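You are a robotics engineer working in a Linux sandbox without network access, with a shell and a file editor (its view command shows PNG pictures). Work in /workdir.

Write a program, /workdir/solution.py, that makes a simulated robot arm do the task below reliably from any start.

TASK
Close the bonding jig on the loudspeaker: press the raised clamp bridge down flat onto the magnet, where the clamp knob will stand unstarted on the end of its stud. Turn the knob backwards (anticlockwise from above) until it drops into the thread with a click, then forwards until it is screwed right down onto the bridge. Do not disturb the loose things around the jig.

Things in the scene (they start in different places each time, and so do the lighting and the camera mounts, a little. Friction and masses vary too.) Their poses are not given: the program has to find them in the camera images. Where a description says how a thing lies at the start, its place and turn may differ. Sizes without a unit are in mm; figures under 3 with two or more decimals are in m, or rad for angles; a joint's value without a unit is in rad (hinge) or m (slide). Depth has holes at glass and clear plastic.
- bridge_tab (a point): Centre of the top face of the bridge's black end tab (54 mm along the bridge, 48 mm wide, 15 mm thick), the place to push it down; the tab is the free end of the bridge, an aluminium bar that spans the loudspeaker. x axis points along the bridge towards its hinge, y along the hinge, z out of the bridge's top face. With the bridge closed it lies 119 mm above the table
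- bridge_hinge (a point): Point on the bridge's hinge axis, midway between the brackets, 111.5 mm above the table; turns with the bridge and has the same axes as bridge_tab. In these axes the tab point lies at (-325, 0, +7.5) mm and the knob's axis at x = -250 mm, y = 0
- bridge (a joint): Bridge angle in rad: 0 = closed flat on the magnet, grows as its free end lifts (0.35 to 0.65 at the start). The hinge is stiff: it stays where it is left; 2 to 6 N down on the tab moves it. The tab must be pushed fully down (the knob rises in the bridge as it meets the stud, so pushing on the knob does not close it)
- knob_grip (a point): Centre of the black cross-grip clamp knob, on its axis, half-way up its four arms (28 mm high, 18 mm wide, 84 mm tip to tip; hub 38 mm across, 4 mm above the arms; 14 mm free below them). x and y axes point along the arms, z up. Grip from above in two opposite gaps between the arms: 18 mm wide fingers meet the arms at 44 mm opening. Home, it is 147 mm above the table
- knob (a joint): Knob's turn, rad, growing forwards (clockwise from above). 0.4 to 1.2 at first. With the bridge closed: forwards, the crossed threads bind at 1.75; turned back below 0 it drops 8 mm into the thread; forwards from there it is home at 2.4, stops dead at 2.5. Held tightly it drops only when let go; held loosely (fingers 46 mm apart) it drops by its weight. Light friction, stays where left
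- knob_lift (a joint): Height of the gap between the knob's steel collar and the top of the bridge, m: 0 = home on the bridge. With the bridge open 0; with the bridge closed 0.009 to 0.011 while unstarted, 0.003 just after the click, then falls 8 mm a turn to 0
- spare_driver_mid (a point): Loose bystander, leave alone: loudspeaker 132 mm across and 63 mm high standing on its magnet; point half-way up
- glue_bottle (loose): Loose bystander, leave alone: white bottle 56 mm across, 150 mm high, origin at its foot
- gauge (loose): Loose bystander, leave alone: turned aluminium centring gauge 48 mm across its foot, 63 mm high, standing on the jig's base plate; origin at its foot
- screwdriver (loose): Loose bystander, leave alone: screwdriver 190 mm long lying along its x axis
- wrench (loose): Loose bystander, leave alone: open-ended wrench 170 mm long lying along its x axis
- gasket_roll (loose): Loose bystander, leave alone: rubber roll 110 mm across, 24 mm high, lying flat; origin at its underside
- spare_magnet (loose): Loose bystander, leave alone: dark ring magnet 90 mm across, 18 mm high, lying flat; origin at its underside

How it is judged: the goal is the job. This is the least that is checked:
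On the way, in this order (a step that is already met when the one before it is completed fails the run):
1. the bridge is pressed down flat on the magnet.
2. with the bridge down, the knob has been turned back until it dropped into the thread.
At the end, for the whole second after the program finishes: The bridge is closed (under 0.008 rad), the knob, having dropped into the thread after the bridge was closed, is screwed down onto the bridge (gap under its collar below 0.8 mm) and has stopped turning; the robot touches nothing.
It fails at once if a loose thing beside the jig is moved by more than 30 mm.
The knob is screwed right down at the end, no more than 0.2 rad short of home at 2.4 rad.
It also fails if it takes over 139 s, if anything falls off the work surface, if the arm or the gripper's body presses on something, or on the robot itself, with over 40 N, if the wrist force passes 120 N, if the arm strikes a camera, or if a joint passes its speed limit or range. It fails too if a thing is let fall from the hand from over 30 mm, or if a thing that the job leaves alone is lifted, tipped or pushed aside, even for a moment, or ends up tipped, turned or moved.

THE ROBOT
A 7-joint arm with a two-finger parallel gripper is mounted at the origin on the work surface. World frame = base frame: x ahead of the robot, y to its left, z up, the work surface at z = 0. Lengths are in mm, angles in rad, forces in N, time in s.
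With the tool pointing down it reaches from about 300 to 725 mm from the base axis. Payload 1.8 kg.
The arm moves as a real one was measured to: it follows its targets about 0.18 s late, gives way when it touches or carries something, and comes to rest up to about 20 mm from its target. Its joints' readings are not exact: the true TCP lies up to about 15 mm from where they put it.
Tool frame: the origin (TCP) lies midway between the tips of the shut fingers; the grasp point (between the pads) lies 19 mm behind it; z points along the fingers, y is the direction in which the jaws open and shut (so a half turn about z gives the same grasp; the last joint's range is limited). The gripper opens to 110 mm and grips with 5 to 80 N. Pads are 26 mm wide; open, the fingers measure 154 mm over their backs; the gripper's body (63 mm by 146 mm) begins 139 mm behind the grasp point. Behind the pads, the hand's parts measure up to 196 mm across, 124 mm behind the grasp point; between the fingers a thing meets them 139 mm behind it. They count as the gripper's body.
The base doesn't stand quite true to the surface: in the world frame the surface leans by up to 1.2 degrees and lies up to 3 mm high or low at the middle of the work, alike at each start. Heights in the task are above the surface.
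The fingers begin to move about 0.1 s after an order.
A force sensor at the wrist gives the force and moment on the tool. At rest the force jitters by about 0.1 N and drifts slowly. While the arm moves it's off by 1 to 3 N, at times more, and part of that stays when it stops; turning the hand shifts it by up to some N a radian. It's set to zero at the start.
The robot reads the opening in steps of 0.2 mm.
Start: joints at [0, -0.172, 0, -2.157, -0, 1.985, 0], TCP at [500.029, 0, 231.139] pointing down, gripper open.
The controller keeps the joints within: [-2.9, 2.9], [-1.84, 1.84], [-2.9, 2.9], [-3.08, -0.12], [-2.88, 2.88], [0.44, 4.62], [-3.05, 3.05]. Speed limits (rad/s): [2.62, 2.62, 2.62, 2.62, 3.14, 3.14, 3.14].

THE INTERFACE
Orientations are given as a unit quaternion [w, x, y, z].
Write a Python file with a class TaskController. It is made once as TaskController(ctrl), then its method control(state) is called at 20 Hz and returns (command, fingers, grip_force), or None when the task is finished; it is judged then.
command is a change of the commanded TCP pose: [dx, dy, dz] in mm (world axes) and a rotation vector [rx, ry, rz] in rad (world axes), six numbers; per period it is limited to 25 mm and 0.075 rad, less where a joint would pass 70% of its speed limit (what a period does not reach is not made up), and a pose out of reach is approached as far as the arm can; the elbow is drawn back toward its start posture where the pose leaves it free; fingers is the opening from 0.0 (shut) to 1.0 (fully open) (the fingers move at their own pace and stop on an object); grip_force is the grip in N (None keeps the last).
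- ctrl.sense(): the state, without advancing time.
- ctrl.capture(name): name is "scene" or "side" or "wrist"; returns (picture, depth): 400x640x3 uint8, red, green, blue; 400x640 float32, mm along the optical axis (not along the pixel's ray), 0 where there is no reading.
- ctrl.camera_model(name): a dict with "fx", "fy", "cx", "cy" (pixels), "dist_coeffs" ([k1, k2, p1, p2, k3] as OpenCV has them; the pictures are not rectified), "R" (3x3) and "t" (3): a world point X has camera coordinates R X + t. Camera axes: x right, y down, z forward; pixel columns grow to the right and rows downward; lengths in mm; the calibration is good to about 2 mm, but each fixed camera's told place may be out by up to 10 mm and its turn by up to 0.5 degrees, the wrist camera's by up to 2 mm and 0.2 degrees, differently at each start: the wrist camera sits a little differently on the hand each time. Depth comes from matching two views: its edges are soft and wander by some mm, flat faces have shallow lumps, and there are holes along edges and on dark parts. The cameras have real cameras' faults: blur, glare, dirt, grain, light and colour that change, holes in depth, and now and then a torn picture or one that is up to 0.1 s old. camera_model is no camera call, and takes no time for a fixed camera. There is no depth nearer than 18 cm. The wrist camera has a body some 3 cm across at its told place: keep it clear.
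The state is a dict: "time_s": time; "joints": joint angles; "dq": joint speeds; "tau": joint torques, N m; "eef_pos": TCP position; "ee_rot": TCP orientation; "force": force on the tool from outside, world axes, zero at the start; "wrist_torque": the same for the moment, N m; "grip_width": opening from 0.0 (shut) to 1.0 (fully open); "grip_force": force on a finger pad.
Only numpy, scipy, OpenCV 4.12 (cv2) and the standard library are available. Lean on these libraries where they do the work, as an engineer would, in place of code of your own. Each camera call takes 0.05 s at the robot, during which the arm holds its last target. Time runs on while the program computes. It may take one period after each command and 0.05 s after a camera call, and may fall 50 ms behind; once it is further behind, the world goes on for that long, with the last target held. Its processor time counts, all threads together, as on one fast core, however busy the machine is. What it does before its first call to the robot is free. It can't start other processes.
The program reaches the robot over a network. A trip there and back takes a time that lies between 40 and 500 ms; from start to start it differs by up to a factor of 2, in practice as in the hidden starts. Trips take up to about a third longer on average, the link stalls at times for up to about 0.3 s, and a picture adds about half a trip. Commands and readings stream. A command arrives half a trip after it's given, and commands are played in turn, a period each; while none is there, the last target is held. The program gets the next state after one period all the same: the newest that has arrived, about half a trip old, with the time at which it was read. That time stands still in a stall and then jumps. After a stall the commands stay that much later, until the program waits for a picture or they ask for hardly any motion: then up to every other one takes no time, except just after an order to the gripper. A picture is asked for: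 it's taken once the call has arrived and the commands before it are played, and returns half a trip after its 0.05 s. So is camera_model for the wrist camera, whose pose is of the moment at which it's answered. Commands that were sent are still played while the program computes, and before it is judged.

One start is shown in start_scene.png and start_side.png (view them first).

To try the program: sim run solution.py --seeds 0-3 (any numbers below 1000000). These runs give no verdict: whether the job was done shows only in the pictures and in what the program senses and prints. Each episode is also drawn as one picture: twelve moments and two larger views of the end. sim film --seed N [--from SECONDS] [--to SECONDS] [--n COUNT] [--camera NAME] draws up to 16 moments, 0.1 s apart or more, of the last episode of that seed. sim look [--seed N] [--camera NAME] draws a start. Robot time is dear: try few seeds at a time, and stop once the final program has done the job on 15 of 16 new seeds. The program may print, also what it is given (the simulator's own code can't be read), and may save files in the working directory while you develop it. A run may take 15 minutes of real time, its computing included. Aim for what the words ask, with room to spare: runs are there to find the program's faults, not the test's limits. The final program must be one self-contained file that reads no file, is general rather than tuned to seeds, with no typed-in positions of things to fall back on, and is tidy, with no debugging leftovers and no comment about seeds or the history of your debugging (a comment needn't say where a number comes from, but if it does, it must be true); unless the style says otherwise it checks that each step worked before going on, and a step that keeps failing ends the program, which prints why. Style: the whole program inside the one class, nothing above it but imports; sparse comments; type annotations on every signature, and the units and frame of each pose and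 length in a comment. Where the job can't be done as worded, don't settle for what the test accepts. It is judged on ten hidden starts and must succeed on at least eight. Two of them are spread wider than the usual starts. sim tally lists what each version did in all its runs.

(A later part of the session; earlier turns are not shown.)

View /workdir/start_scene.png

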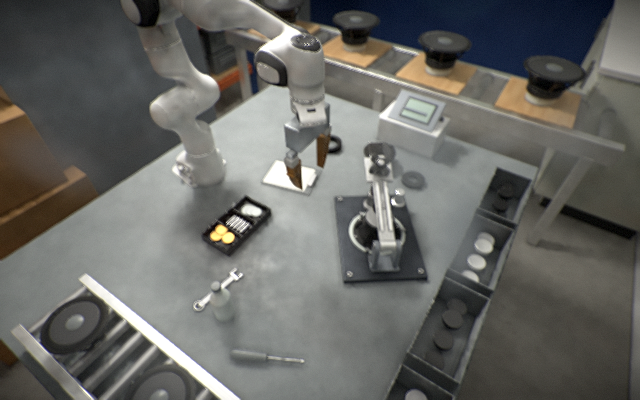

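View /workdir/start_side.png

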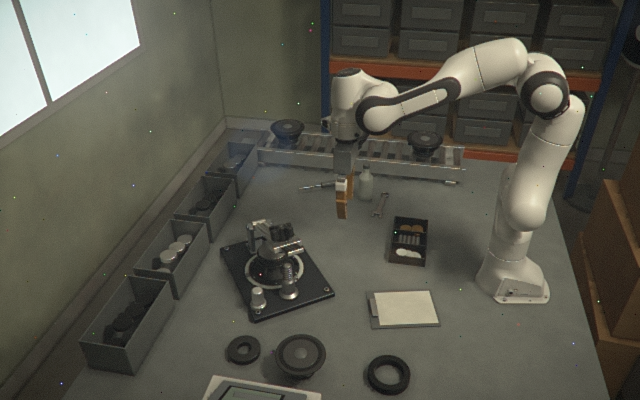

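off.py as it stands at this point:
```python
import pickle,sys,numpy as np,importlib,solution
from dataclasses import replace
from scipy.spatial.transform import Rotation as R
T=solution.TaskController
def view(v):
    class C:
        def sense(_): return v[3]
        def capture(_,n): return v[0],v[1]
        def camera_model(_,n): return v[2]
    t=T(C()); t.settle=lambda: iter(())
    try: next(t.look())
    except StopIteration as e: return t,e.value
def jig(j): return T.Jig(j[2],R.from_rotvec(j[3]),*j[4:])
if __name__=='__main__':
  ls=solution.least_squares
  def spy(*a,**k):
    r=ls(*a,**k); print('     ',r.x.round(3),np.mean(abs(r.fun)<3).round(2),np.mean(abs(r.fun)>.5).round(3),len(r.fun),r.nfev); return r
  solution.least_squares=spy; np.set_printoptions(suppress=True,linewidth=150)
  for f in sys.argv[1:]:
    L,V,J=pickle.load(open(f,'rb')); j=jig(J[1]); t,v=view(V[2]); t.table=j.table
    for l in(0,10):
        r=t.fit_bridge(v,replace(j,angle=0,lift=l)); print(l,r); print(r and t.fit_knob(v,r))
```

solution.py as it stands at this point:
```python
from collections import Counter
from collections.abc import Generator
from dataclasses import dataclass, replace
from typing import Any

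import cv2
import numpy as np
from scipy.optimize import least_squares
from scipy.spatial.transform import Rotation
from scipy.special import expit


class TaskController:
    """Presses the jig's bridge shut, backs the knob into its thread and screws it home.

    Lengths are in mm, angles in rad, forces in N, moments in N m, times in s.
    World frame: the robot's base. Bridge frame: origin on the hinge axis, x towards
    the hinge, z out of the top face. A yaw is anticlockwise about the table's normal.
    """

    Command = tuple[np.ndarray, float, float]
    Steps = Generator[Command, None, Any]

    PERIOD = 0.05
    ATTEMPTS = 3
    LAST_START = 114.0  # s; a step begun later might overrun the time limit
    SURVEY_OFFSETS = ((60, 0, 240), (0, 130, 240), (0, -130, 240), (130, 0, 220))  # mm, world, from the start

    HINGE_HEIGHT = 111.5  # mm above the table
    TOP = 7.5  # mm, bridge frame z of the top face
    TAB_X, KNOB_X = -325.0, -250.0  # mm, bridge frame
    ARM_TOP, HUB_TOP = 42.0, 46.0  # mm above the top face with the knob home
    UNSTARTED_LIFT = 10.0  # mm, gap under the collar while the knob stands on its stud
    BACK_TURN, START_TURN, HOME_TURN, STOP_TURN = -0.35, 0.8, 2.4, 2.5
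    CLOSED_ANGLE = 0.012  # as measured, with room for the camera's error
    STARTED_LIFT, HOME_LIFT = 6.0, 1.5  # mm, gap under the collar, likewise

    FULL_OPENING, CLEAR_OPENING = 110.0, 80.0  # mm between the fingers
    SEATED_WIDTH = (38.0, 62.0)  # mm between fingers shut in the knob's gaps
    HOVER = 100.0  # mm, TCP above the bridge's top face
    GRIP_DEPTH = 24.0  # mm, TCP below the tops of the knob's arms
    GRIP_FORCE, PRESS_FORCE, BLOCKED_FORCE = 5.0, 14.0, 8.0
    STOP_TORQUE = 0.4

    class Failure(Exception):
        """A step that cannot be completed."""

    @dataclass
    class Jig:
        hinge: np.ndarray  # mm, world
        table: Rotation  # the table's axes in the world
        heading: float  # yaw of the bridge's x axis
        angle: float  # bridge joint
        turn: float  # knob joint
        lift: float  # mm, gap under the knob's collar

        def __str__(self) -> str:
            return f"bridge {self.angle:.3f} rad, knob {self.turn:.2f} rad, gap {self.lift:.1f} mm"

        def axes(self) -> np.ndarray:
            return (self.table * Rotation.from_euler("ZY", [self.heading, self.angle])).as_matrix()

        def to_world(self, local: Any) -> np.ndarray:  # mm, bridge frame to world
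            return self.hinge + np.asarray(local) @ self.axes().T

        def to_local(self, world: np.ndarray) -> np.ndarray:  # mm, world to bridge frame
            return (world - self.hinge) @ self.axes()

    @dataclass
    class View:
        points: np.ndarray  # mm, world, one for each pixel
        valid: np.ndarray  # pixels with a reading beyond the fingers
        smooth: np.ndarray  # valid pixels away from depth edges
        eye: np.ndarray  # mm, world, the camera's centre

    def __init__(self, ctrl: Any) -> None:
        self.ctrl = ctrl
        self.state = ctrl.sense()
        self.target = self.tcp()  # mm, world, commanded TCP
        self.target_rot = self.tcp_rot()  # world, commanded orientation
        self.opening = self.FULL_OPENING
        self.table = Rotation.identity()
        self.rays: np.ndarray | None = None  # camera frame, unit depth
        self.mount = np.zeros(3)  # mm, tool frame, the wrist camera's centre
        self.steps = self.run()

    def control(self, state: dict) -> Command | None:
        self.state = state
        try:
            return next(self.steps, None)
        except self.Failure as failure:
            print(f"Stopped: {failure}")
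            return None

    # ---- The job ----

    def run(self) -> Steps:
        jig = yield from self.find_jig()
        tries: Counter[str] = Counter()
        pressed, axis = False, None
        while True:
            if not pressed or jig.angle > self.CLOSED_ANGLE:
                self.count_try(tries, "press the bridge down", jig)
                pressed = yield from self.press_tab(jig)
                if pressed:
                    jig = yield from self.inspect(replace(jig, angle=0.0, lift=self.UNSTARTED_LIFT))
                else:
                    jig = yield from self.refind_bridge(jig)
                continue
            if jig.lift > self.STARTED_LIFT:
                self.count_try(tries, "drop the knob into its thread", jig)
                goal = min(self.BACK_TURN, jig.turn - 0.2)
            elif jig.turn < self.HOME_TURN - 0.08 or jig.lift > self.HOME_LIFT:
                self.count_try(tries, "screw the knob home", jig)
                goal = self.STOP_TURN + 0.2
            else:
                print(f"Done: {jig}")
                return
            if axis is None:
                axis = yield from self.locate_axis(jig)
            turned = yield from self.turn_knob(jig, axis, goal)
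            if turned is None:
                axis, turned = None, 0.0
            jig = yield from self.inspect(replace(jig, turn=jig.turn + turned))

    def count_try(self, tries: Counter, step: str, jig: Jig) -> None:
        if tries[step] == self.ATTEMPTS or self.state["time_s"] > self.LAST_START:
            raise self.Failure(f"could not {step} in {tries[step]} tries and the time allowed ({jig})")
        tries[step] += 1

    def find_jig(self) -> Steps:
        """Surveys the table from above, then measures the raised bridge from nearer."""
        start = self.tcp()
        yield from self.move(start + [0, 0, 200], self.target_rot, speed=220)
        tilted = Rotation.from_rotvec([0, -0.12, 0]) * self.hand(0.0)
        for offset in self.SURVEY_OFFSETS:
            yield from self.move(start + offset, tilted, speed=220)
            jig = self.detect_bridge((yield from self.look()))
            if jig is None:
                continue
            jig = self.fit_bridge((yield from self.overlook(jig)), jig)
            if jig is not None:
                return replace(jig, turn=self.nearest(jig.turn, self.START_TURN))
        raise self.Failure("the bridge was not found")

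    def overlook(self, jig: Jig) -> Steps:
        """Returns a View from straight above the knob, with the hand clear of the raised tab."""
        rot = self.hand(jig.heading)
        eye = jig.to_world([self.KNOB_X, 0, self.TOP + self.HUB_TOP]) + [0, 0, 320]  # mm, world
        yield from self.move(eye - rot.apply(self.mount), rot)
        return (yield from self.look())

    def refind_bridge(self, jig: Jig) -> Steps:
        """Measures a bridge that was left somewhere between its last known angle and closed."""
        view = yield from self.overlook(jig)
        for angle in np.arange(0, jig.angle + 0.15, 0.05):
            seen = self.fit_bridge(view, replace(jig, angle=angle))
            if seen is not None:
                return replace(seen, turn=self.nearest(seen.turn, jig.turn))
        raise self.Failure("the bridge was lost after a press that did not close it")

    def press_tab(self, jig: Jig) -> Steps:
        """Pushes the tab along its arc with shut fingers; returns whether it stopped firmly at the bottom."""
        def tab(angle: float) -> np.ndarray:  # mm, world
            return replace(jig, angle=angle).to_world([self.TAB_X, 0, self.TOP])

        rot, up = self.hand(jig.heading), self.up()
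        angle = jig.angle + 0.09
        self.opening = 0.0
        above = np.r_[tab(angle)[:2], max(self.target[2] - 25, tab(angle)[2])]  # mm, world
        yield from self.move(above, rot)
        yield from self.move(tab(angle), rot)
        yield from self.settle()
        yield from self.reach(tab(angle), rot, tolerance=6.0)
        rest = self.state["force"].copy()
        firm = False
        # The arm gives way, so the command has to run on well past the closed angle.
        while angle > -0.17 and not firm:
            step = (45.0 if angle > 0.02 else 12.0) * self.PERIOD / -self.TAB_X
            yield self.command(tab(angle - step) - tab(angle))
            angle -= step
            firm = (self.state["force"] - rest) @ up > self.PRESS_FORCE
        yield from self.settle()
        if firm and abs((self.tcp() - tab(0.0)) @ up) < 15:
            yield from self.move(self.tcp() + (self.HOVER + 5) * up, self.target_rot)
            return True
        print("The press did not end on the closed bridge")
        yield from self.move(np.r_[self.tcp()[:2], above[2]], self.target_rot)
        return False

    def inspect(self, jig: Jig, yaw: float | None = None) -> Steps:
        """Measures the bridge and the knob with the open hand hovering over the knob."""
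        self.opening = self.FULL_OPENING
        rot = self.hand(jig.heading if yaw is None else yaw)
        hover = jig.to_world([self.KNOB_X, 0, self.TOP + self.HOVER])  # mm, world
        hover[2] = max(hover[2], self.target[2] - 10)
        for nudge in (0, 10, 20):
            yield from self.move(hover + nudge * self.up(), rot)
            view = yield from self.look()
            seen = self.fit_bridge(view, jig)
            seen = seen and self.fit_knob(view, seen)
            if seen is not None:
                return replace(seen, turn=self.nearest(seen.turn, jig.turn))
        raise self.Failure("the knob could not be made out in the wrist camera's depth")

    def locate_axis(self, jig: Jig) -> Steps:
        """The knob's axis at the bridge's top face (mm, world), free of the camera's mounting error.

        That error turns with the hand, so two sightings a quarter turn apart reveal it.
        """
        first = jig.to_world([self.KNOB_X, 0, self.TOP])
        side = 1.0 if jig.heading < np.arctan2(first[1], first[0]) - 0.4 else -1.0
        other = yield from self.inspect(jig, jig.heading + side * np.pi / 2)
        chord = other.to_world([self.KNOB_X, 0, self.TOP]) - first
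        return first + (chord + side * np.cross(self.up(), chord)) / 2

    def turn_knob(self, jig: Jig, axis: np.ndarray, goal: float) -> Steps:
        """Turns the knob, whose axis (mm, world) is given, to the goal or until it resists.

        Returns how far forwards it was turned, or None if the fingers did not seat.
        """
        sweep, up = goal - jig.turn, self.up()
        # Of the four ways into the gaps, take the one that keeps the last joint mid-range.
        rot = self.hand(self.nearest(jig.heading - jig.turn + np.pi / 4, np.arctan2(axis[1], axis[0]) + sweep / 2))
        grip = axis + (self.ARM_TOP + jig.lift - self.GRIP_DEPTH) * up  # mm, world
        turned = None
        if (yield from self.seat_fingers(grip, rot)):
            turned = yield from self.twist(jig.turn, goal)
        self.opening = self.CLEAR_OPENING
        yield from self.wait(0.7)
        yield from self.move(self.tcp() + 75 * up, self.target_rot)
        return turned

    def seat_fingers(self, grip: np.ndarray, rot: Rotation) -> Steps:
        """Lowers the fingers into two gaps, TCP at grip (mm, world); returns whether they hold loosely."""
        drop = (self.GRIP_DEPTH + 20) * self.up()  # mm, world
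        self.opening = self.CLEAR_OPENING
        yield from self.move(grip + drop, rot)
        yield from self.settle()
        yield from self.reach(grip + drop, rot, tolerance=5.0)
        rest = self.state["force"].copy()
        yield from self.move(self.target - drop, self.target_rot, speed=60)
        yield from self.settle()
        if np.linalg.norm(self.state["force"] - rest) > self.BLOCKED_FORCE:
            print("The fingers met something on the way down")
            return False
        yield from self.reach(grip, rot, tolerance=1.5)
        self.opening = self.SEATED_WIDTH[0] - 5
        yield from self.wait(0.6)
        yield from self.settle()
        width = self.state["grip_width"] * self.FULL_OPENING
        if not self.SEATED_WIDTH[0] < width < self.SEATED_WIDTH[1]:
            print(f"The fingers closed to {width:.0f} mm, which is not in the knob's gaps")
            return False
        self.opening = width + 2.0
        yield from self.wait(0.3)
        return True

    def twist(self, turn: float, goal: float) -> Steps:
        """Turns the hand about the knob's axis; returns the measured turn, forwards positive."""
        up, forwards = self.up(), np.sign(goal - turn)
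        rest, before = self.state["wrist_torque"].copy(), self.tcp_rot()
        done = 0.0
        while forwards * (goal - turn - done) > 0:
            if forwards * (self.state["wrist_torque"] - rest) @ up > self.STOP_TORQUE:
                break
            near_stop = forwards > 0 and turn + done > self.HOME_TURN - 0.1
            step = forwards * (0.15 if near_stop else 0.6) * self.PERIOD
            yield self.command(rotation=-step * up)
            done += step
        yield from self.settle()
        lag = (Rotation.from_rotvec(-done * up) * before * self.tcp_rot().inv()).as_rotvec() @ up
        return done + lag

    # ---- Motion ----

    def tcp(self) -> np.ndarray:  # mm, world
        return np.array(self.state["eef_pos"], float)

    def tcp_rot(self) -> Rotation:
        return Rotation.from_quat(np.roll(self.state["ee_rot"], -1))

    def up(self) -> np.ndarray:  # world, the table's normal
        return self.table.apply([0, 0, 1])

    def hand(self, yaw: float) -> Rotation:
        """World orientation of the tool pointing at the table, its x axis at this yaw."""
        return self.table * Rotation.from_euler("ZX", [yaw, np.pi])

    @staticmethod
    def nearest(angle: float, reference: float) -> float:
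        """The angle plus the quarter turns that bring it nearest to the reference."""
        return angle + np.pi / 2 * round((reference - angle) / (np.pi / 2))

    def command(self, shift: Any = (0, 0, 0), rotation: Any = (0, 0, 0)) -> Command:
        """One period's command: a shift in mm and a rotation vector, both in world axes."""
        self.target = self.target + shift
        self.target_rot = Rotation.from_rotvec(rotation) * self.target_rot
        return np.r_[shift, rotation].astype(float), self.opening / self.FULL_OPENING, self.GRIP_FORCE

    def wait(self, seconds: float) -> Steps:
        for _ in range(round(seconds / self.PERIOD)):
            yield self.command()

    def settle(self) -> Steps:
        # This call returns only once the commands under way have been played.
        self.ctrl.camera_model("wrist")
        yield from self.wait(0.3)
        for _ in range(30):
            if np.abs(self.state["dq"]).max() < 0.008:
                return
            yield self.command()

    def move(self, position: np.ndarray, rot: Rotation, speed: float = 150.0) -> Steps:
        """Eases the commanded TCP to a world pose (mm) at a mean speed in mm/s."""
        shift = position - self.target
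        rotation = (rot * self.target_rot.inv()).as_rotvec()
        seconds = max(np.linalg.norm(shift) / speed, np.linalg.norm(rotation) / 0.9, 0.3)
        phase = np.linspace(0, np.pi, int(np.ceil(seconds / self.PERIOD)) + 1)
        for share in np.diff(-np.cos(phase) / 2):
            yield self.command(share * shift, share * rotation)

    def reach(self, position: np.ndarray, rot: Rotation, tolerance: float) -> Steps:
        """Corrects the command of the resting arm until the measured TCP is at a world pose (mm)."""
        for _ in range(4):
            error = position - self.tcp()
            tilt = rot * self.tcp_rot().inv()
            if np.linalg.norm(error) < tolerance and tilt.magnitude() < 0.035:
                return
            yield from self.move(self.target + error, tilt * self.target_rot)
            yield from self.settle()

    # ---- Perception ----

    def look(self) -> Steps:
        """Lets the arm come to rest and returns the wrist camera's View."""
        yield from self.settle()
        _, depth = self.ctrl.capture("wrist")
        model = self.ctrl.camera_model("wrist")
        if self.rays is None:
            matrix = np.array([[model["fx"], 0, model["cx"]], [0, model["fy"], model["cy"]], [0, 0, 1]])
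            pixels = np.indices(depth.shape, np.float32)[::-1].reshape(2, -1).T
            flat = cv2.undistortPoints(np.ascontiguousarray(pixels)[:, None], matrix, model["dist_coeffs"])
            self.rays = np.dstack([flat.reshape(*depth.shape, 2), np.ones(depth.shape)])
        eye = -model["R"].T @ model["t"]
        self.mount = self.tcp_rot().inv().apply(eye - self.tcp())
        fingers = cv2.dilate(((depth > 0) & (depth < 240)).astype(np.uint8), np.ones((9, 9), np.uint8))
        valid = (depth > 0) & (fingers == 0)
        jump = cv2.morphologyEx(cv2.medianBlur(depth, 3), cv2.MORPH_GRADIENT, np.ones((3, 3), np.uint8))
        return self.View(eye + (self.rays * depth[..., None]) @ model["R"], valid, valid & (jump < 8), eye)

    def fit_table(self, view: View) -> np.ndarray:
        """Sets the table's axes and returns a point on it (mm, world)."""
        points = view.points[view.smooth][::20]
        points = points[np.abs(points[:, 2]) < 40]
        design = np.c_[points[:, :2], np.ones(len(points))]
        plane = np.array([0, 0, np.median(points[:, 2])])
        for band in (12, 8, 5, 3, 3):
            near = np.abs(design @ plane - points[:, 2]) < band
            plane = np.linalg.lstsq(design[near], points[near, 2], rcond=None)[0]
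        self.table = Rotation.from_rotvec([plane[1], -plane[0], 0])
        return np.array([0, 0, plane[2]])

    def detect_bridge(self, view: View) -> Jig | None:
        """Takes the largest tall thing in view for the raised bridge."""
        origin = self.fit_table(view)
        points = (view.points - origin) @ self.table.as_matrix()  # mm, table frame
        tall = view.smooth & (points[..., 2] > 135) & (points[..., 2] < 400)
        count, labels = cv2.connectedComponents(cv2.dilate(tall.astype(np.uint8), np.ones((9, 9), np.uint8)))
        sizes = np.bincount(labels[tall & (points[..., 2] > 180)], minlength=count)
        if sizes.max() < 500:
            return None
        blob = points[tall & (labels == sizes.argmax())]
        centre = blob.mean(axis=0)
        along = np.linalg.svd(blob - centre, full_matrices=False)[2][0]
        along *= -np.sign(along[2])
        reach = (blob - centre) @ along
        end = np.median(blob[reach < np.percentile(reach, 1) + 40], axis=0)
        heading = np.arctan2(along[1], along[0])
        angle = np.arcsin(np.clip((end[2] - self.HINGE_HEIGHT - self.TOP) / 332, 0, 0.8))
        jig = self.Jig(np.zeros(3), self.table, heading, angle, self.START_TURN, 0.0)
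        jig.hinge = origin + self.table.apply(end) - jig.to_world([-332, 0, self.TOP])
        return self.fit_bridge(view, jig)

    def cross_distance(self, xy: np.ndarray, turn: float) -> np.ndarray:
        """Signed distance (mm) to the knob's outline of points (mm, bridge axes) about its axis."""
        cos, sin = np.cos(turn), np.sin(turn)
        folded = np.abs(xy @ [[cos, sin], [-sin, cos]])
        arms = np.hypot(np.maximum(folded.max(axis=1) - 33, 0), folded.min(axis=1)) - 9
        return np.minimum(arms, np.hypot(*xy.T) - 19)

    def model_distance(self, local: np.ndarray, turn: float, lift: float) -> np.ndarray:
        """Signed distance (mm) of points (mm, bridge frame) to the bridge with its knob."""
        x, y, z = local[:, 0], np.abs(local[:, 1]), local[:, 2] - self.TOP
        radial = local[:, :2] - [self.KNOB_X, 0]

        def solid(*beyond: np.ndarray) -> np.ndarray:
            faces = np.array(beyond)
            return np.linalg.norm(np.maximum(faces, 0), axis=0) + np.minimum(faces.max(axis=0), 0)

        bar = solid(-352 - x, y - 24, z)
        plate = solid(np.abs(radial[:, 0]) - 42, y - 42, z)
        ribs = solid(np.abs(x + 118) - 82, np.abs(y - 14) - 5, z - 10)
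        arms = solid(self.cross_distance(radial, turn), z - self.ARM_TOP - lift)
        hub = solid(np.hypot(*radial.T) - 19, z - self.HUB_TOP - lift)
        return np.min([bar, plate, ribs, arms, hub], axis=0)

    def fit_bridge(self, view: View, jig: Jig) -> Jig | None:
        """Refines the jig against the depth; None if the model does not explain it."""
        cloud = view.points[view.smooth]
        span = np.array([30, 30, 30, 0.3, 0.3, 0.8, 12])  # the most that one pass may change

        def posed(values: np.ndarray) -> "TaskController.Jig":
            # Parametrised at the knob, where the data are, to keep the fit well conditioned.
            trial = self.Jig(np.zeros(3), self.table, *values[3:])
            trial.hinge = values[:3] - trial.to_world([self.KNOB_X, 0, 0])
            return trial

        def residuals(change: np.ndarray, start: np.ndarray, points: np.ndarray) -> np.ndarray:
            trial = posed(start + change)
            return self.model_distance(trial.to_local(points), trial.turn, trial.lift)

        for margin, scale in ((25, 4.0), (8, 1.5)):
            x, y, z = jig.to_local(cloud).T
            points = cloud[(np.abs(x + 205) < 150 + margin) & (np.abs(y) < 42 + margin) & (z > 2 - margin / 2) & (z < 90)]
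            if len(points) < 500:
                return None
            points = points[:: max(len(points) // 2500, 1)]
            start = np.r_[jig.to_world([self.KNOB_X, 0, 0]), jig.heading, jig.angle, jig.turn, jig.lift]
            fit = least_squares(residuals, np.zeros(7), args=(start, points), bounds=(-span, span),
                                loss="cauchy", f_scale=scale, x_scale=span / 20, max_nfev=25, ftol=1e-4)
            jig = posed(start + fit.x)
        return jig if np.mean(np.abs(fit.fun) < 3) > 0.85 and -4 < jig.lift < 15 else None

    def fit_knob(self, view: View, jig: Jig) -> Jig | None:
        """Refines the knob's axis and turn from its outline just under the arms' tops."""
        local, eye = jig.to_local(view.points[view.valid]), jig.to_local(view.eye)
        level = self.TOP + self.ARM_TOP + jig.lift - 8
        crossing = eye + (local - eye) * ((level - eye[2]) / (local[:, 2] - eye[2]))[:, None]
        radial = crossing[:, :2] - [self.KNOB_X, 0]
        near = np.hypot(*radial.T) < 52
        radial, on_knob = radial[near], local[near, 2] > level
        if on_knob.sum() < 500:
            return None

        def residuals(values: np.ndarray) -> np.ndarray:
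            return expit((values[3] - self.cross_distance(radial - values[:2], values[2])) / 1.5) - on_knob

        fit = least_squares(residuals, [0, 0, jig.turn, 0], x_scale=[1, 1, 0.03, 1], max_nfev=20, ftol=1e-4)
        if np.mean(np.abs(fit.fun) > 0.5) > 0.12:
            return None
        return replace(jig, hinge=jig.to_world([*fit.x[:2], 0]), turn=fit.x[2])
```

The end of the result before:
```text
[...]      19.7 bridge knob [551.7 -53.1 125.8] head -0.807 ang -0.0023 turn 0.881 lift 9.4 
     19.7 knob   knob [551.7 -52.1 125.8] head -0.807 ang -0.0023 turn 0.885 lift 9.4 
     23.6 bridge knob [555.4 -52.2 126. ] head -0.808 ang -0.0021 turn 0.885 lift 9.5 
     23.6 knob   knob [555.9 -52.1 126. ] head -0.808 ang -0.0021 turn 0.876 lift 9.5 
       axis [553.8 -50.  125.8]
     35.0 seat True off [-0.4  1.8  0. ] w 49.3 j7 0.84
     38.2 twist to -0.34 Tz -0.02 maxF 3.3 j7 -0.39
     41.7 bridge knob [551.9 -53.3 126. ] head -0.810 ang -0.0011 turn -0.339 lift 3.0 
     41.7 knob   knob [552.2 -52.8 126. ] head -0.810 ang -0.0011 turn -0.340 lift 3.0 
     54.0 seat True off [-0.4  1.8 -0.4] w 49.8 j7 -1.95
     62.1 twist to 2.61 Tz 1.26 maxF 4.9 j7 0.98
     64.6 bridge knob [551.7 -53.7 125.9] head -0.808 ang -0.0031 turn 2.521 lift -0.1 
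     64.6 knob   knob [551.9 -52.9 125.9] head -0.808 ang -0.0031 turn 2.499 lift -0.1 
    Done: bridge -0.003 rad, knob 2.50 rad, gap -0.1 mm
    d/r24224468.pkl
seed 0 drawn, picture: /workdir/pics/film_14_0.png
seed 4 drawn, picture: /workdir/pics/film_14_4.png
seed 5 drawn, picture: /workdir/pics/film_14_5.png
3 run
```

```bash
cd /workdir; cat > tb.py <<'E'
from off import *
for f in sys.argv[1:]:
    L,V,J=pickle.load(open(f,'rb')); o=[]
    for jj in J:
        if jj[1].startswith('knob'):
            j=jig(jj); t,v=view(V[jj[0]]); org=t.fit_table(v); r=t.fit_bridge(v,replace(j,table=t.table))
            o.append('%.4f->%.4f h%.1f'%(j.angle,r.angle,(r.to_world([-250,0,7.5])-org)@t.up()))
    print(o)
E
python3 tb.py d/r24226552.pkl d/r24225279.pkl d/r24224468.pkl
cat > fault.py <<'E'

_C=TaskController
class TaskController(_C):
    np_=0; nt=0
    def press_tab(s,j):
        s.np_+=1; s.PRESS_FORCE=1.0 if s.np_==1 else 14.0
        return (yield from super().press_tab(j))
    def turn_knob(s,j,a,g):
        s.nt+=1
        if s.nt==1: j=replace(j,turn=j.turn+0.78)
        return (yield from super().turn_knob(j,a,g))
E
cat solution.py tail.py fault.py > dbgf.py; sim run dbgf.py --seeds 2
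```

```text
['-0.0041->-0.0036 h119.8', '-0.0068->-0.0025 h119.8', '-0.0045->-0.0032 h119.9', '-0.0051->-0.0040 h119.8']
['-0.0037->-0.0028 h119.4', '-0.0043->-0.0025 h119.3', '-0.0047->-0.0038 h119.4', '-0.0052->-0.0043 h119.3']
['-0.0023->-0.0035 h119.5', '-0.0021->-0.0032 h119.4', '-0.0011->-0.0021 h119.5', '-0.0031->-0.0037 h119.5']
seed 2: ran (79.62 s, 2.11 s of it while the program computed)
  peaks (forces smoothed over 0.04 s; joint_speed as a share of its limit): {'wrist_N': 18.98, 'joint_speed': 0.45}
  printed:
      2.1 bridge knob [ 530.4 -130.4  228.6] head 0.451 ang 0.4046 turn 0.722 lift -0.4 
      5.3 bridge knob [ 527.7 -128.1  223.7] head 0.439 ang 0.4116 turn 0.756 lift -0.3 
    The press did not end on the closed bridge
     11.6 press False [0.3 0.7 2. ] tcp in tab [ 31.1   1.3 115.7]
    BRIDGE FIT REJECTED
    BRIDGE FIT REJECTED
    BRIDGE FIT REJECTED
     12.9 bridge knob [ 517.2 -133.7  210.9] head 0.445 ang 0.3447 turn 0.528 lift -0.2 
     25.2 press True [-5.1  3.5 18.4] tcp in tab [ 4.5  3.  -3.7]
     26.8 bridge knob [ 507.6 -134.3  127.2] head 0.445 ang 0.0020 turn 0.750 lift 9.5 
     26.8 knob   knob [ 507.5 -135.2  127.2] head 0.445 ang 0.0020 turn 0.756 lift 9.5 
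     30.4 bridge knob [ 505.7 -130.3  127.3] head 0.453 ang 0.0042 turn 0.767 lift 9.5 
     30.4 knob   knob [ 505.1 -130.5  127.3] head 0.453 ang 0.0042 turn 0.772 lift 9.5 
       axis [ 508.7 -131.7  127.3]
    The fingers met something on the way down
     34.5 seat False off [-0.7  0.2 14.9] w 78.0 j7 1.62
     39.2 bridge knob [ 507.9 -135.5  127.5] head 0.454 ang 0.0023 turn 0.760 lift 9.4 
     39.2 knob   knob [ 507.6 -135.4  127.4] head 0.454 ang 0.0023 turn 0.769 lift 9.4 
     42.7 bridge knob [ 505.5 -130.5  127.3] head 0.450 ang 0.0039 turn 0.759 lift 9.5 
     42.7 knob   knob [ 505.1 -130.9  127.3] head 0.450 ang 0.0039 turn 0.764 lift 9.5 
       axis [ 508.6 -132.   127.4]
     50.5 seat True off [ 0.2  2.4 -1.5] w 50.0 j7 0.87
     53.2 twist to -0.34 Tz -0.04 maxF 4.2 j7 -0.24
     55.8 bridge knob [ 508.8 -135.4  127.5] head 0.463 ang 0.0022 turn -0.296 lift 2.9 
     55.8 knob   knob [ 507.7 -134.9  127.5] head 0.463 ang 0.0022 turn -0.315 lift 2.9 
     65.6 seat True off [0.4 3.  0. ] w 49.5 j7 -1.79
     73.1 twist to 2.61 Tz 1.07 maxF 4.7 j7 1.12
     77.2 bridge knob [ 507.1 -133.9  127.4] head 0.442 ang 0.0026 turn 2.485 lift -0.2 
     77.2 knob   knob [ 507.4 -135.1  127.5] head 0.442 ang 0.0026 turn 2.493 lift -0.2 
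    Done: bridge 0.003 rad, knob 2.49 rad, gap -0.2 mm
    d/r24309466.pkl
seed 2 drawn, picture: /workdir/pics/film_15_2.png
1 run
```

```bash
cd /workdir; cat > ed.py <<'E'
s=open('solution.py').read()
def rep(x,y):
    global s
    assert s.count(x)==1,x
    s=s.replace(x,y)
rep('''    CLOSED_ANGLE = 0.012  # as measured, with room for the camera's error
    STARTED_LIFT, HOME_LIFT = 6.0, 1.5  # mm, gap under the collar, likewise
''','''    CLOSED_ANGLE = 0.008
    STARTED_LIFT, HOME_LIFT = 6.0, 1.5  # mm, gap under the collar, with room for the camera's error
''')
rep("114.0","112.0")
rep('''            view = yield from self.look()
            seen = self.fit_bridge(view, jig)
''','''            view = yield from self.look()
            self.fit_table(view, jig.hinge - self.HINGE_HEIGHT * self.up())
            seen = self.fit_bridge(view, jig)
''')
a=s.index("    def fit_table"); b=s.index("    def detect_bridge")
s=s[:a]+'''    def fit_table(self, view: View, guess: np.ndarray) -> np.ndarray:
        """Refines the table's axes from a point about on it; returns a point on it (both mm, world)."""
        points = view.points[view.smooth][::20]
        heights = (points - guess) @ self.up()
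        # The lower quartile keeps the fit off the jig's base plate.
        heights -= np.percentile(heights[np.abs(heights) < 40], 25)
        design = np.c_[points[:, :2], np.ones(len(points))]
        for band in (7, 5, 4, 3, 3):
            near = np.abs(heights) < band
            plane = np.linalg.lstsq(design[near], points[near, 2], rcond=None)[0]
            heights = points[:, 2] - design @ plane
        self.table = Rotation.from_rotvec([plane[1], -plane[0], 0])
        return np.array([0, 0, plane[2]])

'''+s[b:]
rep("origin = self.fit_table(view)","origin = self.fit_table(view, np.zeros(3))  # mm, world")
rep("        reach = (blob - centre) @ along\n        end = np.median(blob[reach < np.percentile(reach, 1) + 40], axis=0)\n","        station = (blob - centre) @ along\n        end = np.median(blob[station < np.percentile(station, 1) + 40], axis=0)  # mm, table frame, on the tab\n")
rep("(end[2] - self.HINGE_HEIGHT - self.TOP) / 332","(end[2] - self.HINGE_HEIGHT - self.TOP) / -self.TAB_X")
rep("[-332, 0, self.TOP]","[self.TAB_X, 0, self.TOP]")
rep("        start = self.tcp()\n","        start = self.tcp()  # mm, world\n")
rep("        first = jig.to_world([self.KNOB_X, 0, self.TOP])\n","        first = jig.to_world([self.KNOB_X, 0, self.TOP])  # mm, world\n")
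rep("        eye = -model[\"R\"].T @ model[\"t\"]\n","        eye = -model[\"R\"].T @ model[\"t\"]  # mm, world\n")
rep("        cloud = view.points[view.smooth]\n","        cloud = view.points[view.smooth]  # mm, world\n")
rep("# the most that one pass may change","# most change in a pass: mm (world), rad, mm")
rep("self.ARM_TOP + jig.lift - 8\n","self.ARM_TOP + jig.lift - 8  # mm, bridge frame\n")
rep("    def tcp_rot(self) -> Rotation:\n","    def tcp_rot(self) -> Rotation:  # world\n")
rep("        def axes(self) -> np.ndarray:\n","        def axes(self) -> np.ndarray:  # the bridge's axes in the world, as columns\n")
rep("        self.opening = self.FULL_OPENING\n        self.table = Rotation.identity()\n","        self.opening = self.FULL_OPENING  # mm\n        self.table = Rotation.identity()  # the table's axes in the world\n")
rep('''            points = cloud[(np.abs(x + 205) < 150 + margin) & (np.abs(y) < 42 + margin) & (z > 2 - margin / 2) & (z < 90)]
''','''            over_bridge = (np.abs(x + 205) < 150 + margin) & (np.abs(y) < 42 + margin)
            points = cloud[over_bridge & (z > 2 - margin / 2) & (z < 90)]
''')
open('solution.py','w').write(s)
E
python3 ed.py; cat > tb.py <<'E'
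from off import *
import glob
for f in sorted(glob.glob('d/r*.pkl')):
    L,V,J=pickle.load(open(f,'rb')); o=[]
    t,v=view(V[0]); print(t.detect_bridge(v),t.table.as_rotvec().round(4),J[0][3].round(4))
    for jj in J:
        if jj[1].startswith('knob'):
            j=jig(jj); t,v=view(V[jj[0]]); t.table=j.table; org=t.fit_table(v,j.hinge-111.5*t.up()); r=t.fit_bridge(v,j)
            o.append('%.4f->%.4f h%.1f'%(j.angle,r.angle,(r.to_world([-250,0,7.5])-org)@t.up()))
    print('  ',o)
for f in sorted(glob.glob('d/p*.pkl')):
    o=pickle.load(open(f,'rb')); t,v=view([*o['w2'],o['st2']]); print(t.detect_bridge(v))
E
python3 tb.py; cat solution.py
```

```text
bridge 0.535 rad, knob 1.04 rad, gap -0.5 mm [-0.0198 -0.0076  0.    ] [-0.0198 -0.0076  0.    ]
   ['-0.0014->-0.0015 h118.5', '-0.0008->-0.0010 h118.6', '-0.0019->-0.0018 h118.6']
bridge 0.452 rad, knob 1.22 rad, gap 0.1 mm [-0.0178 -0.0078  0.    ] [-0.0178 -0.0077  0.    ]
   ['-0.0014->-0.0021 h119.8', '-0.0014->-0.0025 h119.8', '-0.0029->-0.0034 h119.9']
bridge 0.452 rad, knob 1.22 rad, gap 0.1 mm [-0.0178 -0.0078  0.    ] [-0.0178 -0.0077  0.    ]
   []
bridge 0.493 rad, knob 0.88 rad, gap -0.2 mm [-0.0204 -0.0088  0.    ] [-0.0204 -0.0087  0.    ]
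   []
bridge 0.627 rad, knob 0.86 rad, gap -0.3 mm [-0.0201 -0.0075  0.    ] [-0.0201 -0.0074  0.    ]
   []
bridge 0.493 rad, knob 0.88 rad, gap -0.2 mm [-0.0204 -0.0088  0.    ] [-0.0204 -0.0087  0.    ]
   ['-0.0023->-0.0035 h119.5', '-0.0021->-0.0032 h119.4', '-0.0011->-0.0021 h119.5', '-0.0031->-0.0040 h119.5']
bridge 0.627 rad, knob 0.86 rad, gap -0.3 mm [-0.0201 -0.0075  0.    ] [-0.0201 -0.0074  0.    ]
   ['-0.0037->-0.0028 h119.4', '-0.0043->-0.0027 h119.3', '-0.0047->-0.0037 h119.4', '-0.0052->-0.0043 h119.3']
bridge 0.452 rad, knob 1.22 rad, gap 0.1 mm [-0.0178 -0.0078  0.    ] [-0.0178 -0.0077  0.    ]
   ['-0.0041->-0.0036 h119.8', '-0.0068->-0.0028 h119.9', '-0.0045->-0.0032 h119.9', '-0.0051->-0.0039 h119.8']
bridge 0.405 rad, knob 0.73 rad, gap -0.4 mm [-0.0218 -0.0085  0.    ] [-0.0218 -0.0085  0.    ]
   ['0.0020->-0.0036 h118.9', '0.0042->-0.0022 h119.0', '0.0023->-0.0033 h119.0', '0.0039->-0.0028 h119.0', '0.0022->-0.0027 h119.0', '0.0026->-0.0031 h119.0']
bridge 0.403 rad, knob 0.76 rad, gap -0.4 mm
bridge 0.534 rad, knob 1.03 rad, gap -0.5 mm
bridge 0.449 rad, knob 1.18 rad, gap -0.1 mm
bridge 0.496 rad, knob 0.93 rad, gap -0.5 mm
bridge 0.494 rad, knob 0.89 rad, gap -0.1 mm
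bridge 0.629 rad, knob 0.86 rad, gap -0.0 mm
from collections import Counter
from collections.abc import Generator
from dataclasses import dataclass, replace
from typing import Any

import cv2
import numpy as np
from scipy.optimize import least_squares
from scipy.spatial.transform import Rotation
from scipy.special import expit


class TaskController:
    """Presses the jig's bridge shut, backs the knob into its thread and screws it home.

    Lengths are in mm, angles in rad, forces in N, moments in N m, times in s.
    World frame: the robot's base. Bridge frame: origin on the hinge axis, x towards
    the hinge, z out of the top face. A yaw is anticlockwise about the table's normal.
    """

    Command = tuple[np.ndarray, float, float]
    Steps = Generator[Command, None, Any]

    PERIOD = 0.05
    ATTEMPTS = 3
    LAST_START = 112.0  # s; a step begun later might overrun the time limit
    SURVEY_OFFSETS = ((60, 0, 240), (0, 130, 240), (0, -130, 240), (130, 0, 220))  # mm, world, from the start

    HINGE_HEIGHT = 111.5  # mm above the table
    TOP = 7.5  # mm, bridge frame z of the top face
    TAB_X, KNOB_X = -325.0, -250.0  # mm, bridge frame
    ARM_TOP, HUB_TOP = 42.0, 46.0  # mm above the top face with the knob home
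    UNSTARTED_LIFT = 10.0  # mm, gap under the collar while the knob stands on its stud
    BACK_TURN, START_TURN, HOME_TURN, STOP_TURN = -0.35, 0.8, 2.4, 2.5
    CLOSED_ANGLE = 0.008
    STARTED_LIFT, HOME_LIFT = 6.0, 1.5  # mm, gap under the collar, with room for the camera's error

    FULL_OPENING, CLEAR_OPENING = 110.0, 80.0  # mm between the fingers
    SEATED_WIDTH = (38.0, 62.0)  # mm between fingers shut in the knob's gaps
    HOVER = 100.0  # mm, TCP above the bridge's top face
    GRIP_DEPTH = 24.0  # mm, TCP below the tops of the knob's arms
    GRIP_FORCE, PRESS_FORCE, BLOCKED_FORCE = 5.0, 14.0, 8.0
    STOP_TORQUE = 0.4

    class Failure(Exception):
        """A step that cannot be completed."""

    @dataclass
    class Jig:
        hinge: np.ndarray  # mm, world
        table: Rotation  # the table's axes in the world
        heading: float  # yaw of the bridge's x axis
        angle: float  # bridge joint
        turn: float  # knob joint
        lift: float  # mm, gap under the knob's collar

        def __str__(self) -> str:
            return f"bridge {self.angle:.3f} rad, knob {self.turn:.2f} rad, gap {self.lift:.1f} mm"

        def axes(self) -> np.ndarray:  # the bridge's axes in the world, as columns
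            return (self.table * Rotation.from_euler("ZY", [self.heading, self.angle])).as_matrix()

        def to_world(self, local: Any) -> np.ndarray:  # mm, bridge frame to world
            return self.hinge + np.asarray(local) @ self.axes().T

        def to_local(self, world: np.ndarray) -> np.ndarray:  # mm, world to bridge frame
            return (world - self.hinge) @ self.axes()

    @dataclass
    class View:
        points: np.ndarray  # mm, world, one for each pixel
        valid: np.ndarray  # pixels with a reading beyond the fingers
        smooth: np.ndarray  # valid pixels away from depth edges
        eye: np.ndarray  # mm, world, the camera's centre

    def __init__(self, ctrl: Any) -> None:
        self.ctrl = ctrl
        self.state = ctrl.sense()
        self.target = self.tcp()  # mm, world, commanded TCP
        self.target_rot = self.tcp_rot()  # world, commanded orientation
        self.opening = self.FULL_OPENING  # mm
        self.table = Rotation.identity()  # the table's axes in the world
        self.rays: np.ndarray | None = None  # camera frame, unit depth
        self.mount = np.zeros(3)  # mm, tool frame, the wrist camera's centre
        self.steps = self.run()

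    def control(self, state: dict) -> Command | None:
        self.state = state
        try:
            return next(self.steps, None)
        except self.Failure as failure:
            print(f"Stopped: {failure}")
            return None

    # ---- The job ----

    def run(self) -> Steps:
        jig = yield from self.find_jig()
        tries: Counter[str] = Counter()
        pressed, axis = False, None
        while True:
            if not pressed or jig.angle > self.CLOSED_ANGLE:
                self.count_try(tries, "press the bridge down", jig)
                pressed = yield from self.press_tab(jig)
                if pressed:
                    jig = yield from self.inspect(replace(jig, angle=0.0, lift=self.UNSTARTED_LIFT))
                else:
                    jig = yield from self.refind_bridge(jig)
                continue
            if jig.lift > self.STARTED_LIFT:
                self.count_try(tries, "drop the knob into its thread", jig)
                goal = min(self.BACK_TURN, jig.turn - 0.2)
            elif jig.turn < self.HOME_TURN - 0.08 or jig.lift > self.HOME_LIFT:
                self.count_try(tries, "screw the knob home", jig)
                goal = self.STOP_TURN + 0.2
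            else:
                print(f"Done: {jig}")
                return
            if axis is None:
                axis = yield from self.locate_axis(jig)
            turned = yield from self.turn_knob(jig, axis, goal)
            if turned is None:
                axis, turned = None, 0.0
            jig = yield from self.inspect(replace(jig, turn=jig.turn + turned))

    def count_try(self, tries: Counter, step: str, jig: Jig) -> None:
        if tries[step] == self.ATTEMPTS or self.state["time_s"] > self.LAST_START:
            raise self.Failure(f"could not {step} in {tries[step]} tries and the time allowed ({jig})")
        tries[step] += 1

    def find_jig(self) -> Steps:
        """Surveys the table from above, then measures the raised bridge from nearer."""
        start = self.tcp()  # mm, world
        yield from self.move(start + [0, 0, 200], self.target_rot, speed=220)
        tilted = Rotation.from_rotvec([0, -0.12, 0]) * self.hand(0.0)
        for offset in self.SURVEY_OFFSETS:
            yield from self.move(start + offset, tilted, speed=220)
            jig = self.detect_bridge((yield from self.look()))
            if jig is None:
                continue
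            jig = self.fit_bridge((yield from self.overlook(jig)), jig)
            if jig is not None:
                return replace(jig, turn=self.nearest(jig.turn, self.START_TURN))
        raise self.Failure("the bridge was not found")

    def overlook(self, jig: Jig) -> Steps:
        """Returns a View from straight above the knob, with the hand clear of the raised tab."""
        rot = self.hand(jig.heading)
        eye = jig.to_world([self.KNOB_X, 0, self.TOP + self.HUB_TOP]) + [0, 0, 320]  # mm, world
        yield from self.move(eye - rot.apply(self.mount), rot)
        return (yield from self.look())

    def refind_bridge(self, jig: Jig) -> Steps:
        """Measures a bridge that was left somewhere between its last known angle and closed."""
        view = yield from self.overlook(jig)
        for angle in np.arange(0, jig.angle + 0.15, 0.05):
            seen = self.fit_bridge(view, replace(jig, angle=angle))
            if seen is not None:
                return replace(seen, turn=self.nearest(seen.turn, jig.turn))
        raise self.Failure("the bridge was lost after a press that did not close it")

    def press_tab(self, jig: Jig) -> Steps:
        """Pushes the tab along its arc with shut fingers; returns whether it stopped firmly at the bottom."""
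        def tab(angle: float) -> np.ndarray:  # mm, world
            return replace(jig, angle=angle).to_world([self.TAB_X, 0, self.TOP])

        rot, up = self.hand(jig.heading), self.up()
        angle = jig.angle + 0.09
        self.opening = 0.0
        above = np.r_[tab(angle)[:2], max(self.target[2] - 25, tab(angle)[2])]  # mm, world
        yield from self.move(above, rot)
        yield from self.move(tab(angle), rot)
        yield from self.settle()
        yield from self.reach(tab(angle), rot, tolerance=6.0)
        rest = self.state["force"].copy()
        firm = False
        # The arm gives way, so the command has to run on well past the closed angle.
        while angle > -0.17 and not firm:
            step = (45.0 if angle > 0.02 else 12.0) * self.PERIOD / -self.TAB_X
            yield self.command(tab(angle - step) - tab(angle))
            angle -= step
            firm = (self.state["force"] - rest) @ up > self.PRESS_FORCE
        yield from self.settle()
        if firm and abs((self.tcp() - tab(0.0)) @ up) < 15:
            yield from self.move(self.tcp() + (self.HOVER + 5) * up, self.target_rot)
            return True
        print("The press did not end on the closed bridge")
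        yield from self.move(np.r_[self.tcp()[:2], above[2]], self.target_rot)
        return False

    def inspect(self, jig: Jig, yaw: float | None = None) -> Steps:
        """Measures the bridge and the knob with the open hand hovering over the knob."""
        self.opening = self.FULL_OPENING
        rot = self.hand(jig.heading if yaw is None else yaw)
        hover = jig.to_world([self.KNOB_X, 0, self.TOP + self.HOVER])  # mm, world
        hover[2] = max(hover[2], self.target[2] - 10)
        for nudge in (0, 10, 20):
            yield from self.move(hover + nudge * self.up(), rot)
            view = yield from self.look()
            self.fit_table(view, jig.hinge - self.HINGE_HEIGHT * self.up())
            seen = self.fit_bridge(view, jig)
            seen = seen and self.fit_knob(view, seen)
            if seen is not None:
                return replace(seen, turn=self.nearest(seen.turn, jig.turn))
        raise self.Failure("the knob could not be made out in the wrist camera's depth")

    def locate_axis(self, jig: Jig) -> Steps:
        """The knob's axis at the bridge's top face (mm, world), free of the camera's mounting error.

        That error turns with the hand, so two sightings a quarter turn apart reveal it.
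        """
        first = jig.to_world([self.KNOB_X, 0, self.TOP])  # mm, world
        side = 1.0 if jig.heading < np.arctan2(first[1], first[0]) - 0.4 else -1.0
        other = yield from self.inspect(jig, jig.heading + side * np.pi / 2)
        chord = other.to_world([self.KNOB_X, 0, self.TOP]) - first
        return first + (chord + side * np.cross(self.up(), chord)) / 2

    def turn_knob(self, jig: Jig, axis: np.ndarray, goal: float) -> Steps:
        """Turns the knob, whose axis (mm, world) is given, to the goal or until it resists.

        Returns how far forwards it was turned, or None if the fingers did not seat.
        """
        sweep, up = goal - jig.turn, self.up()
        # Of the four ways into the gaps, take the one that keeps the last joint mid-range.
        rot = self.hand(self.nearest(jig.heading - jig.turn + np.pi / 4, np.arctan2(axis[1], axis[0]) + sweep / 2))
        grip = axis + (self.ARM_TOP + jig.lift - self.GRIP_DEPTH) * up  # mm, world
        turned = None
        if (yield from self.seat_fingers(grip, rot)):
            turned = yield from self.twist(jig.turn, goal)
        self.opening = self.CLEAR_OPENING
        yield from self.wait(0.7)
        yield from self.move(self.tcp() + 75 * up, self.target_rot)
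        return turned

    def seat_fingers(self, grip: np.ndarray, rot: Rotation) -> Steps:
        """Lowers the fingers into two gaps, TCP at grip (mm, world); returns whether they hold loosely."""
        drop = (self.GRIP_DEPTH + 20) * self.up()  # mm, world
        self.opening = self.CLEAR_OPENING
        yield from self.move(grip + drop, rot)
        yield from self.settle()
        yield from self.reach(grip + drop, rot, tolerance=5.0)
        rest = self.state["force"].copy()
        yield from self.move(self.target - drop, self.target_rot, speed=60)
        yield from self.settle()
        if np.linalg.norm(self.state["force"] - rest) > self.BLOCKED_FORCE:
            print("The fingers met something on the way down")
            return False
        yield from self.reach(grip, rot, tolerance=1.5)
        self.opening = self.SEATED_WIDTH[0] - 5
        yield from self.wait(0.6)
        yield from self.settle()
        width = self.state["grip_width"] * self.FULL_OPENING
        if not self.SEATED_WIDTH[0] < width < self.SEATED_WIDTH[1]:
            print(f"The fingers closed to {width:.0f} mm, which is not in the knob's gaps")
            return False
        self.opening = width + 2.0
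        yield from self.wait(0.3)
        return True

    def twist(self, turn: float, goal: float) -> Steps:
        """Turns the hand about the knob's axis; returns the measured turn, forwards positive."""
        up, forwards = self.up(), np.sign(goal - turn)
        rest, before = self.state["wrist_torque"].copy(), self.tcp_rot()
        done = 0.0
        while forwards * (goal - turn - done) > 0:
            if forwards * (self.state["wrist_torque"] - rest) @ up > self.STOP_TORQUE:
                break
            near_stop = forwards > 0 and turn + done > self.HOME_TURN - 0.1
            step = forwards * (0.15 if near_stop else 0.6) * self.PERIOD
            yield self.command(rotation=-step * up)
            done += step
        yield from self.settle()
        lag = (Rotation.from_rotvec(-done * up) * before * self.tcp_rot().inv()).as_rotvec() @ up
        return done + lag

    # ---- Motion ----

    def tcp(self) -> np.ndarray:  # mm, world
        return np.array(self.state["eef_pos"], float)

    def tcp_rot(self) -> Rotation:  # world
        return Rotation.from_quat(np.roll(self.state["ee_rot"], -1))

    def up(self) -> np.ndarray:  # world, the table's normal
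        return self.table.apply([0, 0, 1])

    def hand(self, yaw: float) -> Rotation:
        """World orientation of the tool pointing at the table, its x axis at this yaw."""
        return self.table * Rotation.from_euler("ZX", [yaw, np.pi])

    @staticmethod
    def nearest(angle: float, reference: float) -> float:
        """The angle plus the quarter turns that bring it nearest to the reference."""
        return angle + np.pi / 2 * round((reference - angle) / (np.pi / 2))

    def command(self, shift: Any = (0, 0, 0), rotation: Any = (0, 0, 0)) -> Command:
        """One period's command: a shift in mm and a rotation vector, both in world axes."""
        self.target = self.target + shift
        self.target_rot = Rotation.from_rotvec(rotation) * self.target_rot
        return np.r_[shift, rotation].astype(float), self.opening / self.FULL_OPENING, self.GRIP_FORCE

    def wait(self, seconds: float) -> Steps:
        for _ in range(round(seconds / self.PERIOD)):
            yield self.command()

    def settle(self) -> Steps:
        # This call returns only once the commands under way have been played.
        self.ctrl.camera_model("wrist")
        yield from self.wait(0.3)
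        for _ in range(30):
            if np.abs(self.state["dq"]).max() < 0.008:
                return
            yield self.command()

    def move(self, position: np.ndarray, rot: Rotation, speed: float = 150.0) -> Steps:
        """Eases the commanded TCP to a world pose (mm) at a mean speed in mm/s."""
        shift = position - self.target
        rotation = (rot * self.target_rot.inv()).as_rotvec()
        seconds = max(np.linalg.norm(shift) / speed, np.linalg.norm(rotation) / 0.9, 0.3)
        phase = np.linspace(0, np.pi, int(np.ceil(seconds / self.PERIOD)) + 1)
        for share in np.diff(-np.cos(phase) / 2):
            yield self.command(share * shift, share * rotation)

    def reach(self, position: np.ndarray, rot: Rotation, tolerance: float) -> Steps:
        """Corrects the command of the resting arm until the measured TCP is at a world pose (mm)."""
        for _ in range(4):
            error = position - self.tcp()
            tilt = rot * self.tcp_rot().inv()
            if np.linalg.norm(error) < tolerance and tilt.magnitude() < 0.035:
                return
            yield from self.move(self.target + error, tilt * self.target_rot)
            yield from self.settle()

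    # ---- Perception ----

    def look(self) -> Steps:
        """Lets the arm come to rest and returns the wrist camera's View."""
        yield from self.settle()
        _, depth = self.ctrl.capture("wrist")
        model = self.ctrl.camera_model("wrist")
        if self.rays is None:
            matrix = np.array([[model["fx"], 0, model["cx"]], [0, model["fy"], model["cy"]], [0, 0, 1]])
            pixels = np.indices(depth.shape, np.float32)[::-1].reshape(2, -1).T
            flat = cv2.undistortPoints(np.ascontiguousarray(pixels)[:, None], matrix, model["dist_coeffs"])
            self.rays = np.dstack([flat.reshape(*depth.shape, 2), np.ones(depth.shape)])
        eye = -model["R"].T @ model["t"]  # mm, world
        self.mount = self.tcp_rot().inv().apply(eye - self.tcp())
        fingers = cv2.dilate(((depth > 0) & (depth < 240)).astype(np.uint8), np.ones((9, 9), np.uint8))
        valid = (depth > 0) & (fingers == 0)
        jump = cv2.morphologyEx(cv2.medianBlur(depth, 3), cv2.MORPH_GRADIENT, np.ones((3, 3), np.uint8))
        return self.View(eye + (self.rays * depth[..., None]) @ model["R"], valid, valid & (jump < 8), eye)

    def fit_table(self, view: View, guess: np.ndarray) -> np.ndarray:
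        """Refines the table's axes from a point about on it; returns a point on it (both mm, world)."""
        points = view.points[view.smooth][::20]
        heights = (points - guess) @ self.up()
        # The lower quartile keeps the fit off the jig's base plate.
        heights -= np.percentile(heights[np.abs(heights) < 40], 25)
        design = np.c_[points[:, :2], np.ones(len(points))]
        for band in (7, 5, 4, 3, 3):
            near = np.abs(heights) < band
            plane = np.linalg.lstsq(design[near], points[near, 2], rcond=None)[0]
            heights = points[:, 2] - design @ plane
        self.table = Rotation.from_rotvec([plane[1], -plane[0], 0])
        return np.array([0, 0, plane[2]])

    def detect_bridge(self, view: View) -> Jig | None:
        """Takes the largest tall thing in view for the raised bridge."""
        origin = self.fit_table(view, np.zeros(3))  # mm, world
        points = (view.points - origin) @ self.table.as_matrix()  # mm, table frame
        tall = view.smooth & (points[..., 2] > 135) & (points[..., 2] < 400)
        count, labels = cv2.connectedComponents(cv2.dilate(tall.astype(np.uint8), np.ones((9, 9), np.uint8)))
        sizes = np.bincount(labels[tall & (points[..., 2] > 180)], minlength=count)
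        if sizes.max() < 500:
            return None
        blob = points[tall & (labels == sizes.argmax())]
        centre = blob.mean(axis=0)
        along = np.linalg.svd(blob - centre, full_matrices=False)[2][0]
        along *= -np.sign(along[2])
        station = (blob - centre) @ along
        end = np.median(blob[station < np.percentile(station, 1) + 40], axis=0)  # mm, table frame, on the tab
        heading = np.arctan2(along[1], along[0])
        angle = np.arcsin(np.clip((end[2] - self.HINGE_HEIGHT - self.TOP) / -self.TAB_X, 0, 0.8))
        jig = self.Jig(np.zeros(3), self.table, heading, angle, self.START_TURN, 0.0)
        jig.hinge = origin + self.table.apply(end) - jig.to_world([self.TAB_X, 0, self.TOP])
        return self.fit_bridge(view, jig)

    def cross_distance(self, xy: np.ndarray, turn: float) -> np.ndarray:
        """Signed distance (mm) to the knob's outline of points (mm, bridge axes) about its axis."""
        cos, sin = np.cos(turn), np.sin(turn)
        folded = np.abs(xy @ [[cos, sin], [-sin, cos]])
        arms = np.hypot(np.maximum(folded.max(axis=1) - 33, 0), folded.min(axis=1)) - 9
        return np.minimum(arms, np.hypot(*xy.T) - 19)

    def model_distance(self, local: np.ndarray, turn: float, lift: float) -> np.ndarray:
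        """Signed distance (mm) of points (mm, bridge frame) to the bridge with its knob."""
        x, y, z = local[:, 0], np.abs(local[:, 1]), local[:, 2] - self.TOP
        radial = local[:, :2] - [self.KNOB_X, 0]

        def solid(*beyond: np.ndarray) -> np.ndarray:
            faces = np.array(beyond)
            return np.linalg.norm(np.maximum(faces, 0), axis=0) + np.minimum(faces.max(axis=0), 0)

        bar = solid(-352 - x, y - 24, z)
        plate = solid(np.abs(radial[:, 0]) - 42, y - 42, z)
        ribs = solid(np.abs(x + 118) - 82, np.abs(y - 14) - 5, z - 10)
        arms = solid(self.cross_distance(radial, turn), z - self.ARM_TOP - lift)
        hub = solid(np.hypot(*radial.T) - 19, z - self.HUB_TOP - lift)
        return np.min([bar, plate, ribs, arms, hub], axis=0)

    def fit_bridge(self, view: View, jig: Jig) -> Jig | None:
        """Refines the jig against the depth; None if the model does not explain it."""
        cloud = view.points[view.smooth]  # mm, world
        span = np.array([30, 30, 30, 0.3, 0.3, 0.8, 12])  # most change in a pass: mm (world), rad, mm

        def posed(values: np.ndarray) -> "TaskController.Jig":
            # Parametrised at the knob, where the data are, to keep the fit well conditioned.
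            trial = self.Jig(np.zeros(3), self.table, *values[3:])
            trial.hinge = values[:3] - trial.to_world([self.KNOB_X, 0, 0])
            return trial

        def residuals(change: np.ndarray, start: np.ndarray, points: np.ndarray) -> np.ndarray:
            trial = posed(start + change)
            return self.model_distance(trial.to_local(points), trial.turn, trial.lift)

        for margin, scale in ((25, 4.0), (8, 1.5)):
            x, y, z = jig.to_local(cloud).T
            over_bridge = (np.abs(x + 205) < 150 + margin) & (np.abs(y) < 42 + margin)
            points = cloud[over_bridge & (z > 2 - margin / 2) & (z < 90)]
            if len(points) < 500:
                return None
            points = points[:: max(len(points) // 2500, 1)]
            start = np.r_[jig.to_world([self.KNOB_X, 0, 0]), jig.heading, jig.angle, jig.turn, jig.lift]
            fit = least_squares(residuals, np.zeros(7), args=(start, points), bounds=(-span, span),
                                loss="cauchy", f_scale=scale, x_scale=span / 20, max_nfev=25, ftol=1e-4)
            jig = posed(start + fit.x)
        return jig if np.mean(np.abs(fit.fun) < 3) > 0.85 and -4 < jig.lift < 15 else None

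    def fit_knob(self, view: View, jig: Jig) -> Jig | None:
        """Refines the knob's axis and turn from its outline just under the arms' tops."""
        local, eye = jig.to_local(view.points[view.valid]), jig.to_local(view.eye)
        level = self.TOP + self.ARM_TOP + jig.lift - 8  # mm, bridge frame
        crossing = eye + (local - eye) * ((level - eye[2]) / (local[:, 2] - eye[2]))[:, None]
        radial = crossing[:, :2] - [self.KNOB_X, 0]
        near = np.hypot(*radial.T) < 52
        radial, on_knob = radial[near], local[near, 2] > level
        if on_knob.sum() < 500:
            return None

        def residuals(values: np.ndarray) -> np.ndarray:
            return expit((values[3] - self.cross_distance(radial - values[:2], values[2])) / 1.5) - on_knob

        fit = least_squares(residuals, [0, 0, jig.turn, 0], x_scale=[1, 1, 0.03, 1], max_nfev=20, ftol=1e-4)
        if np.mean(np.abs(fit.fun) > 0.5) > 0.12:
            return None
        return replace(jig, hinge=jig.to_world([*fit.x[:2], 0]), turn=fit.x[2])
```

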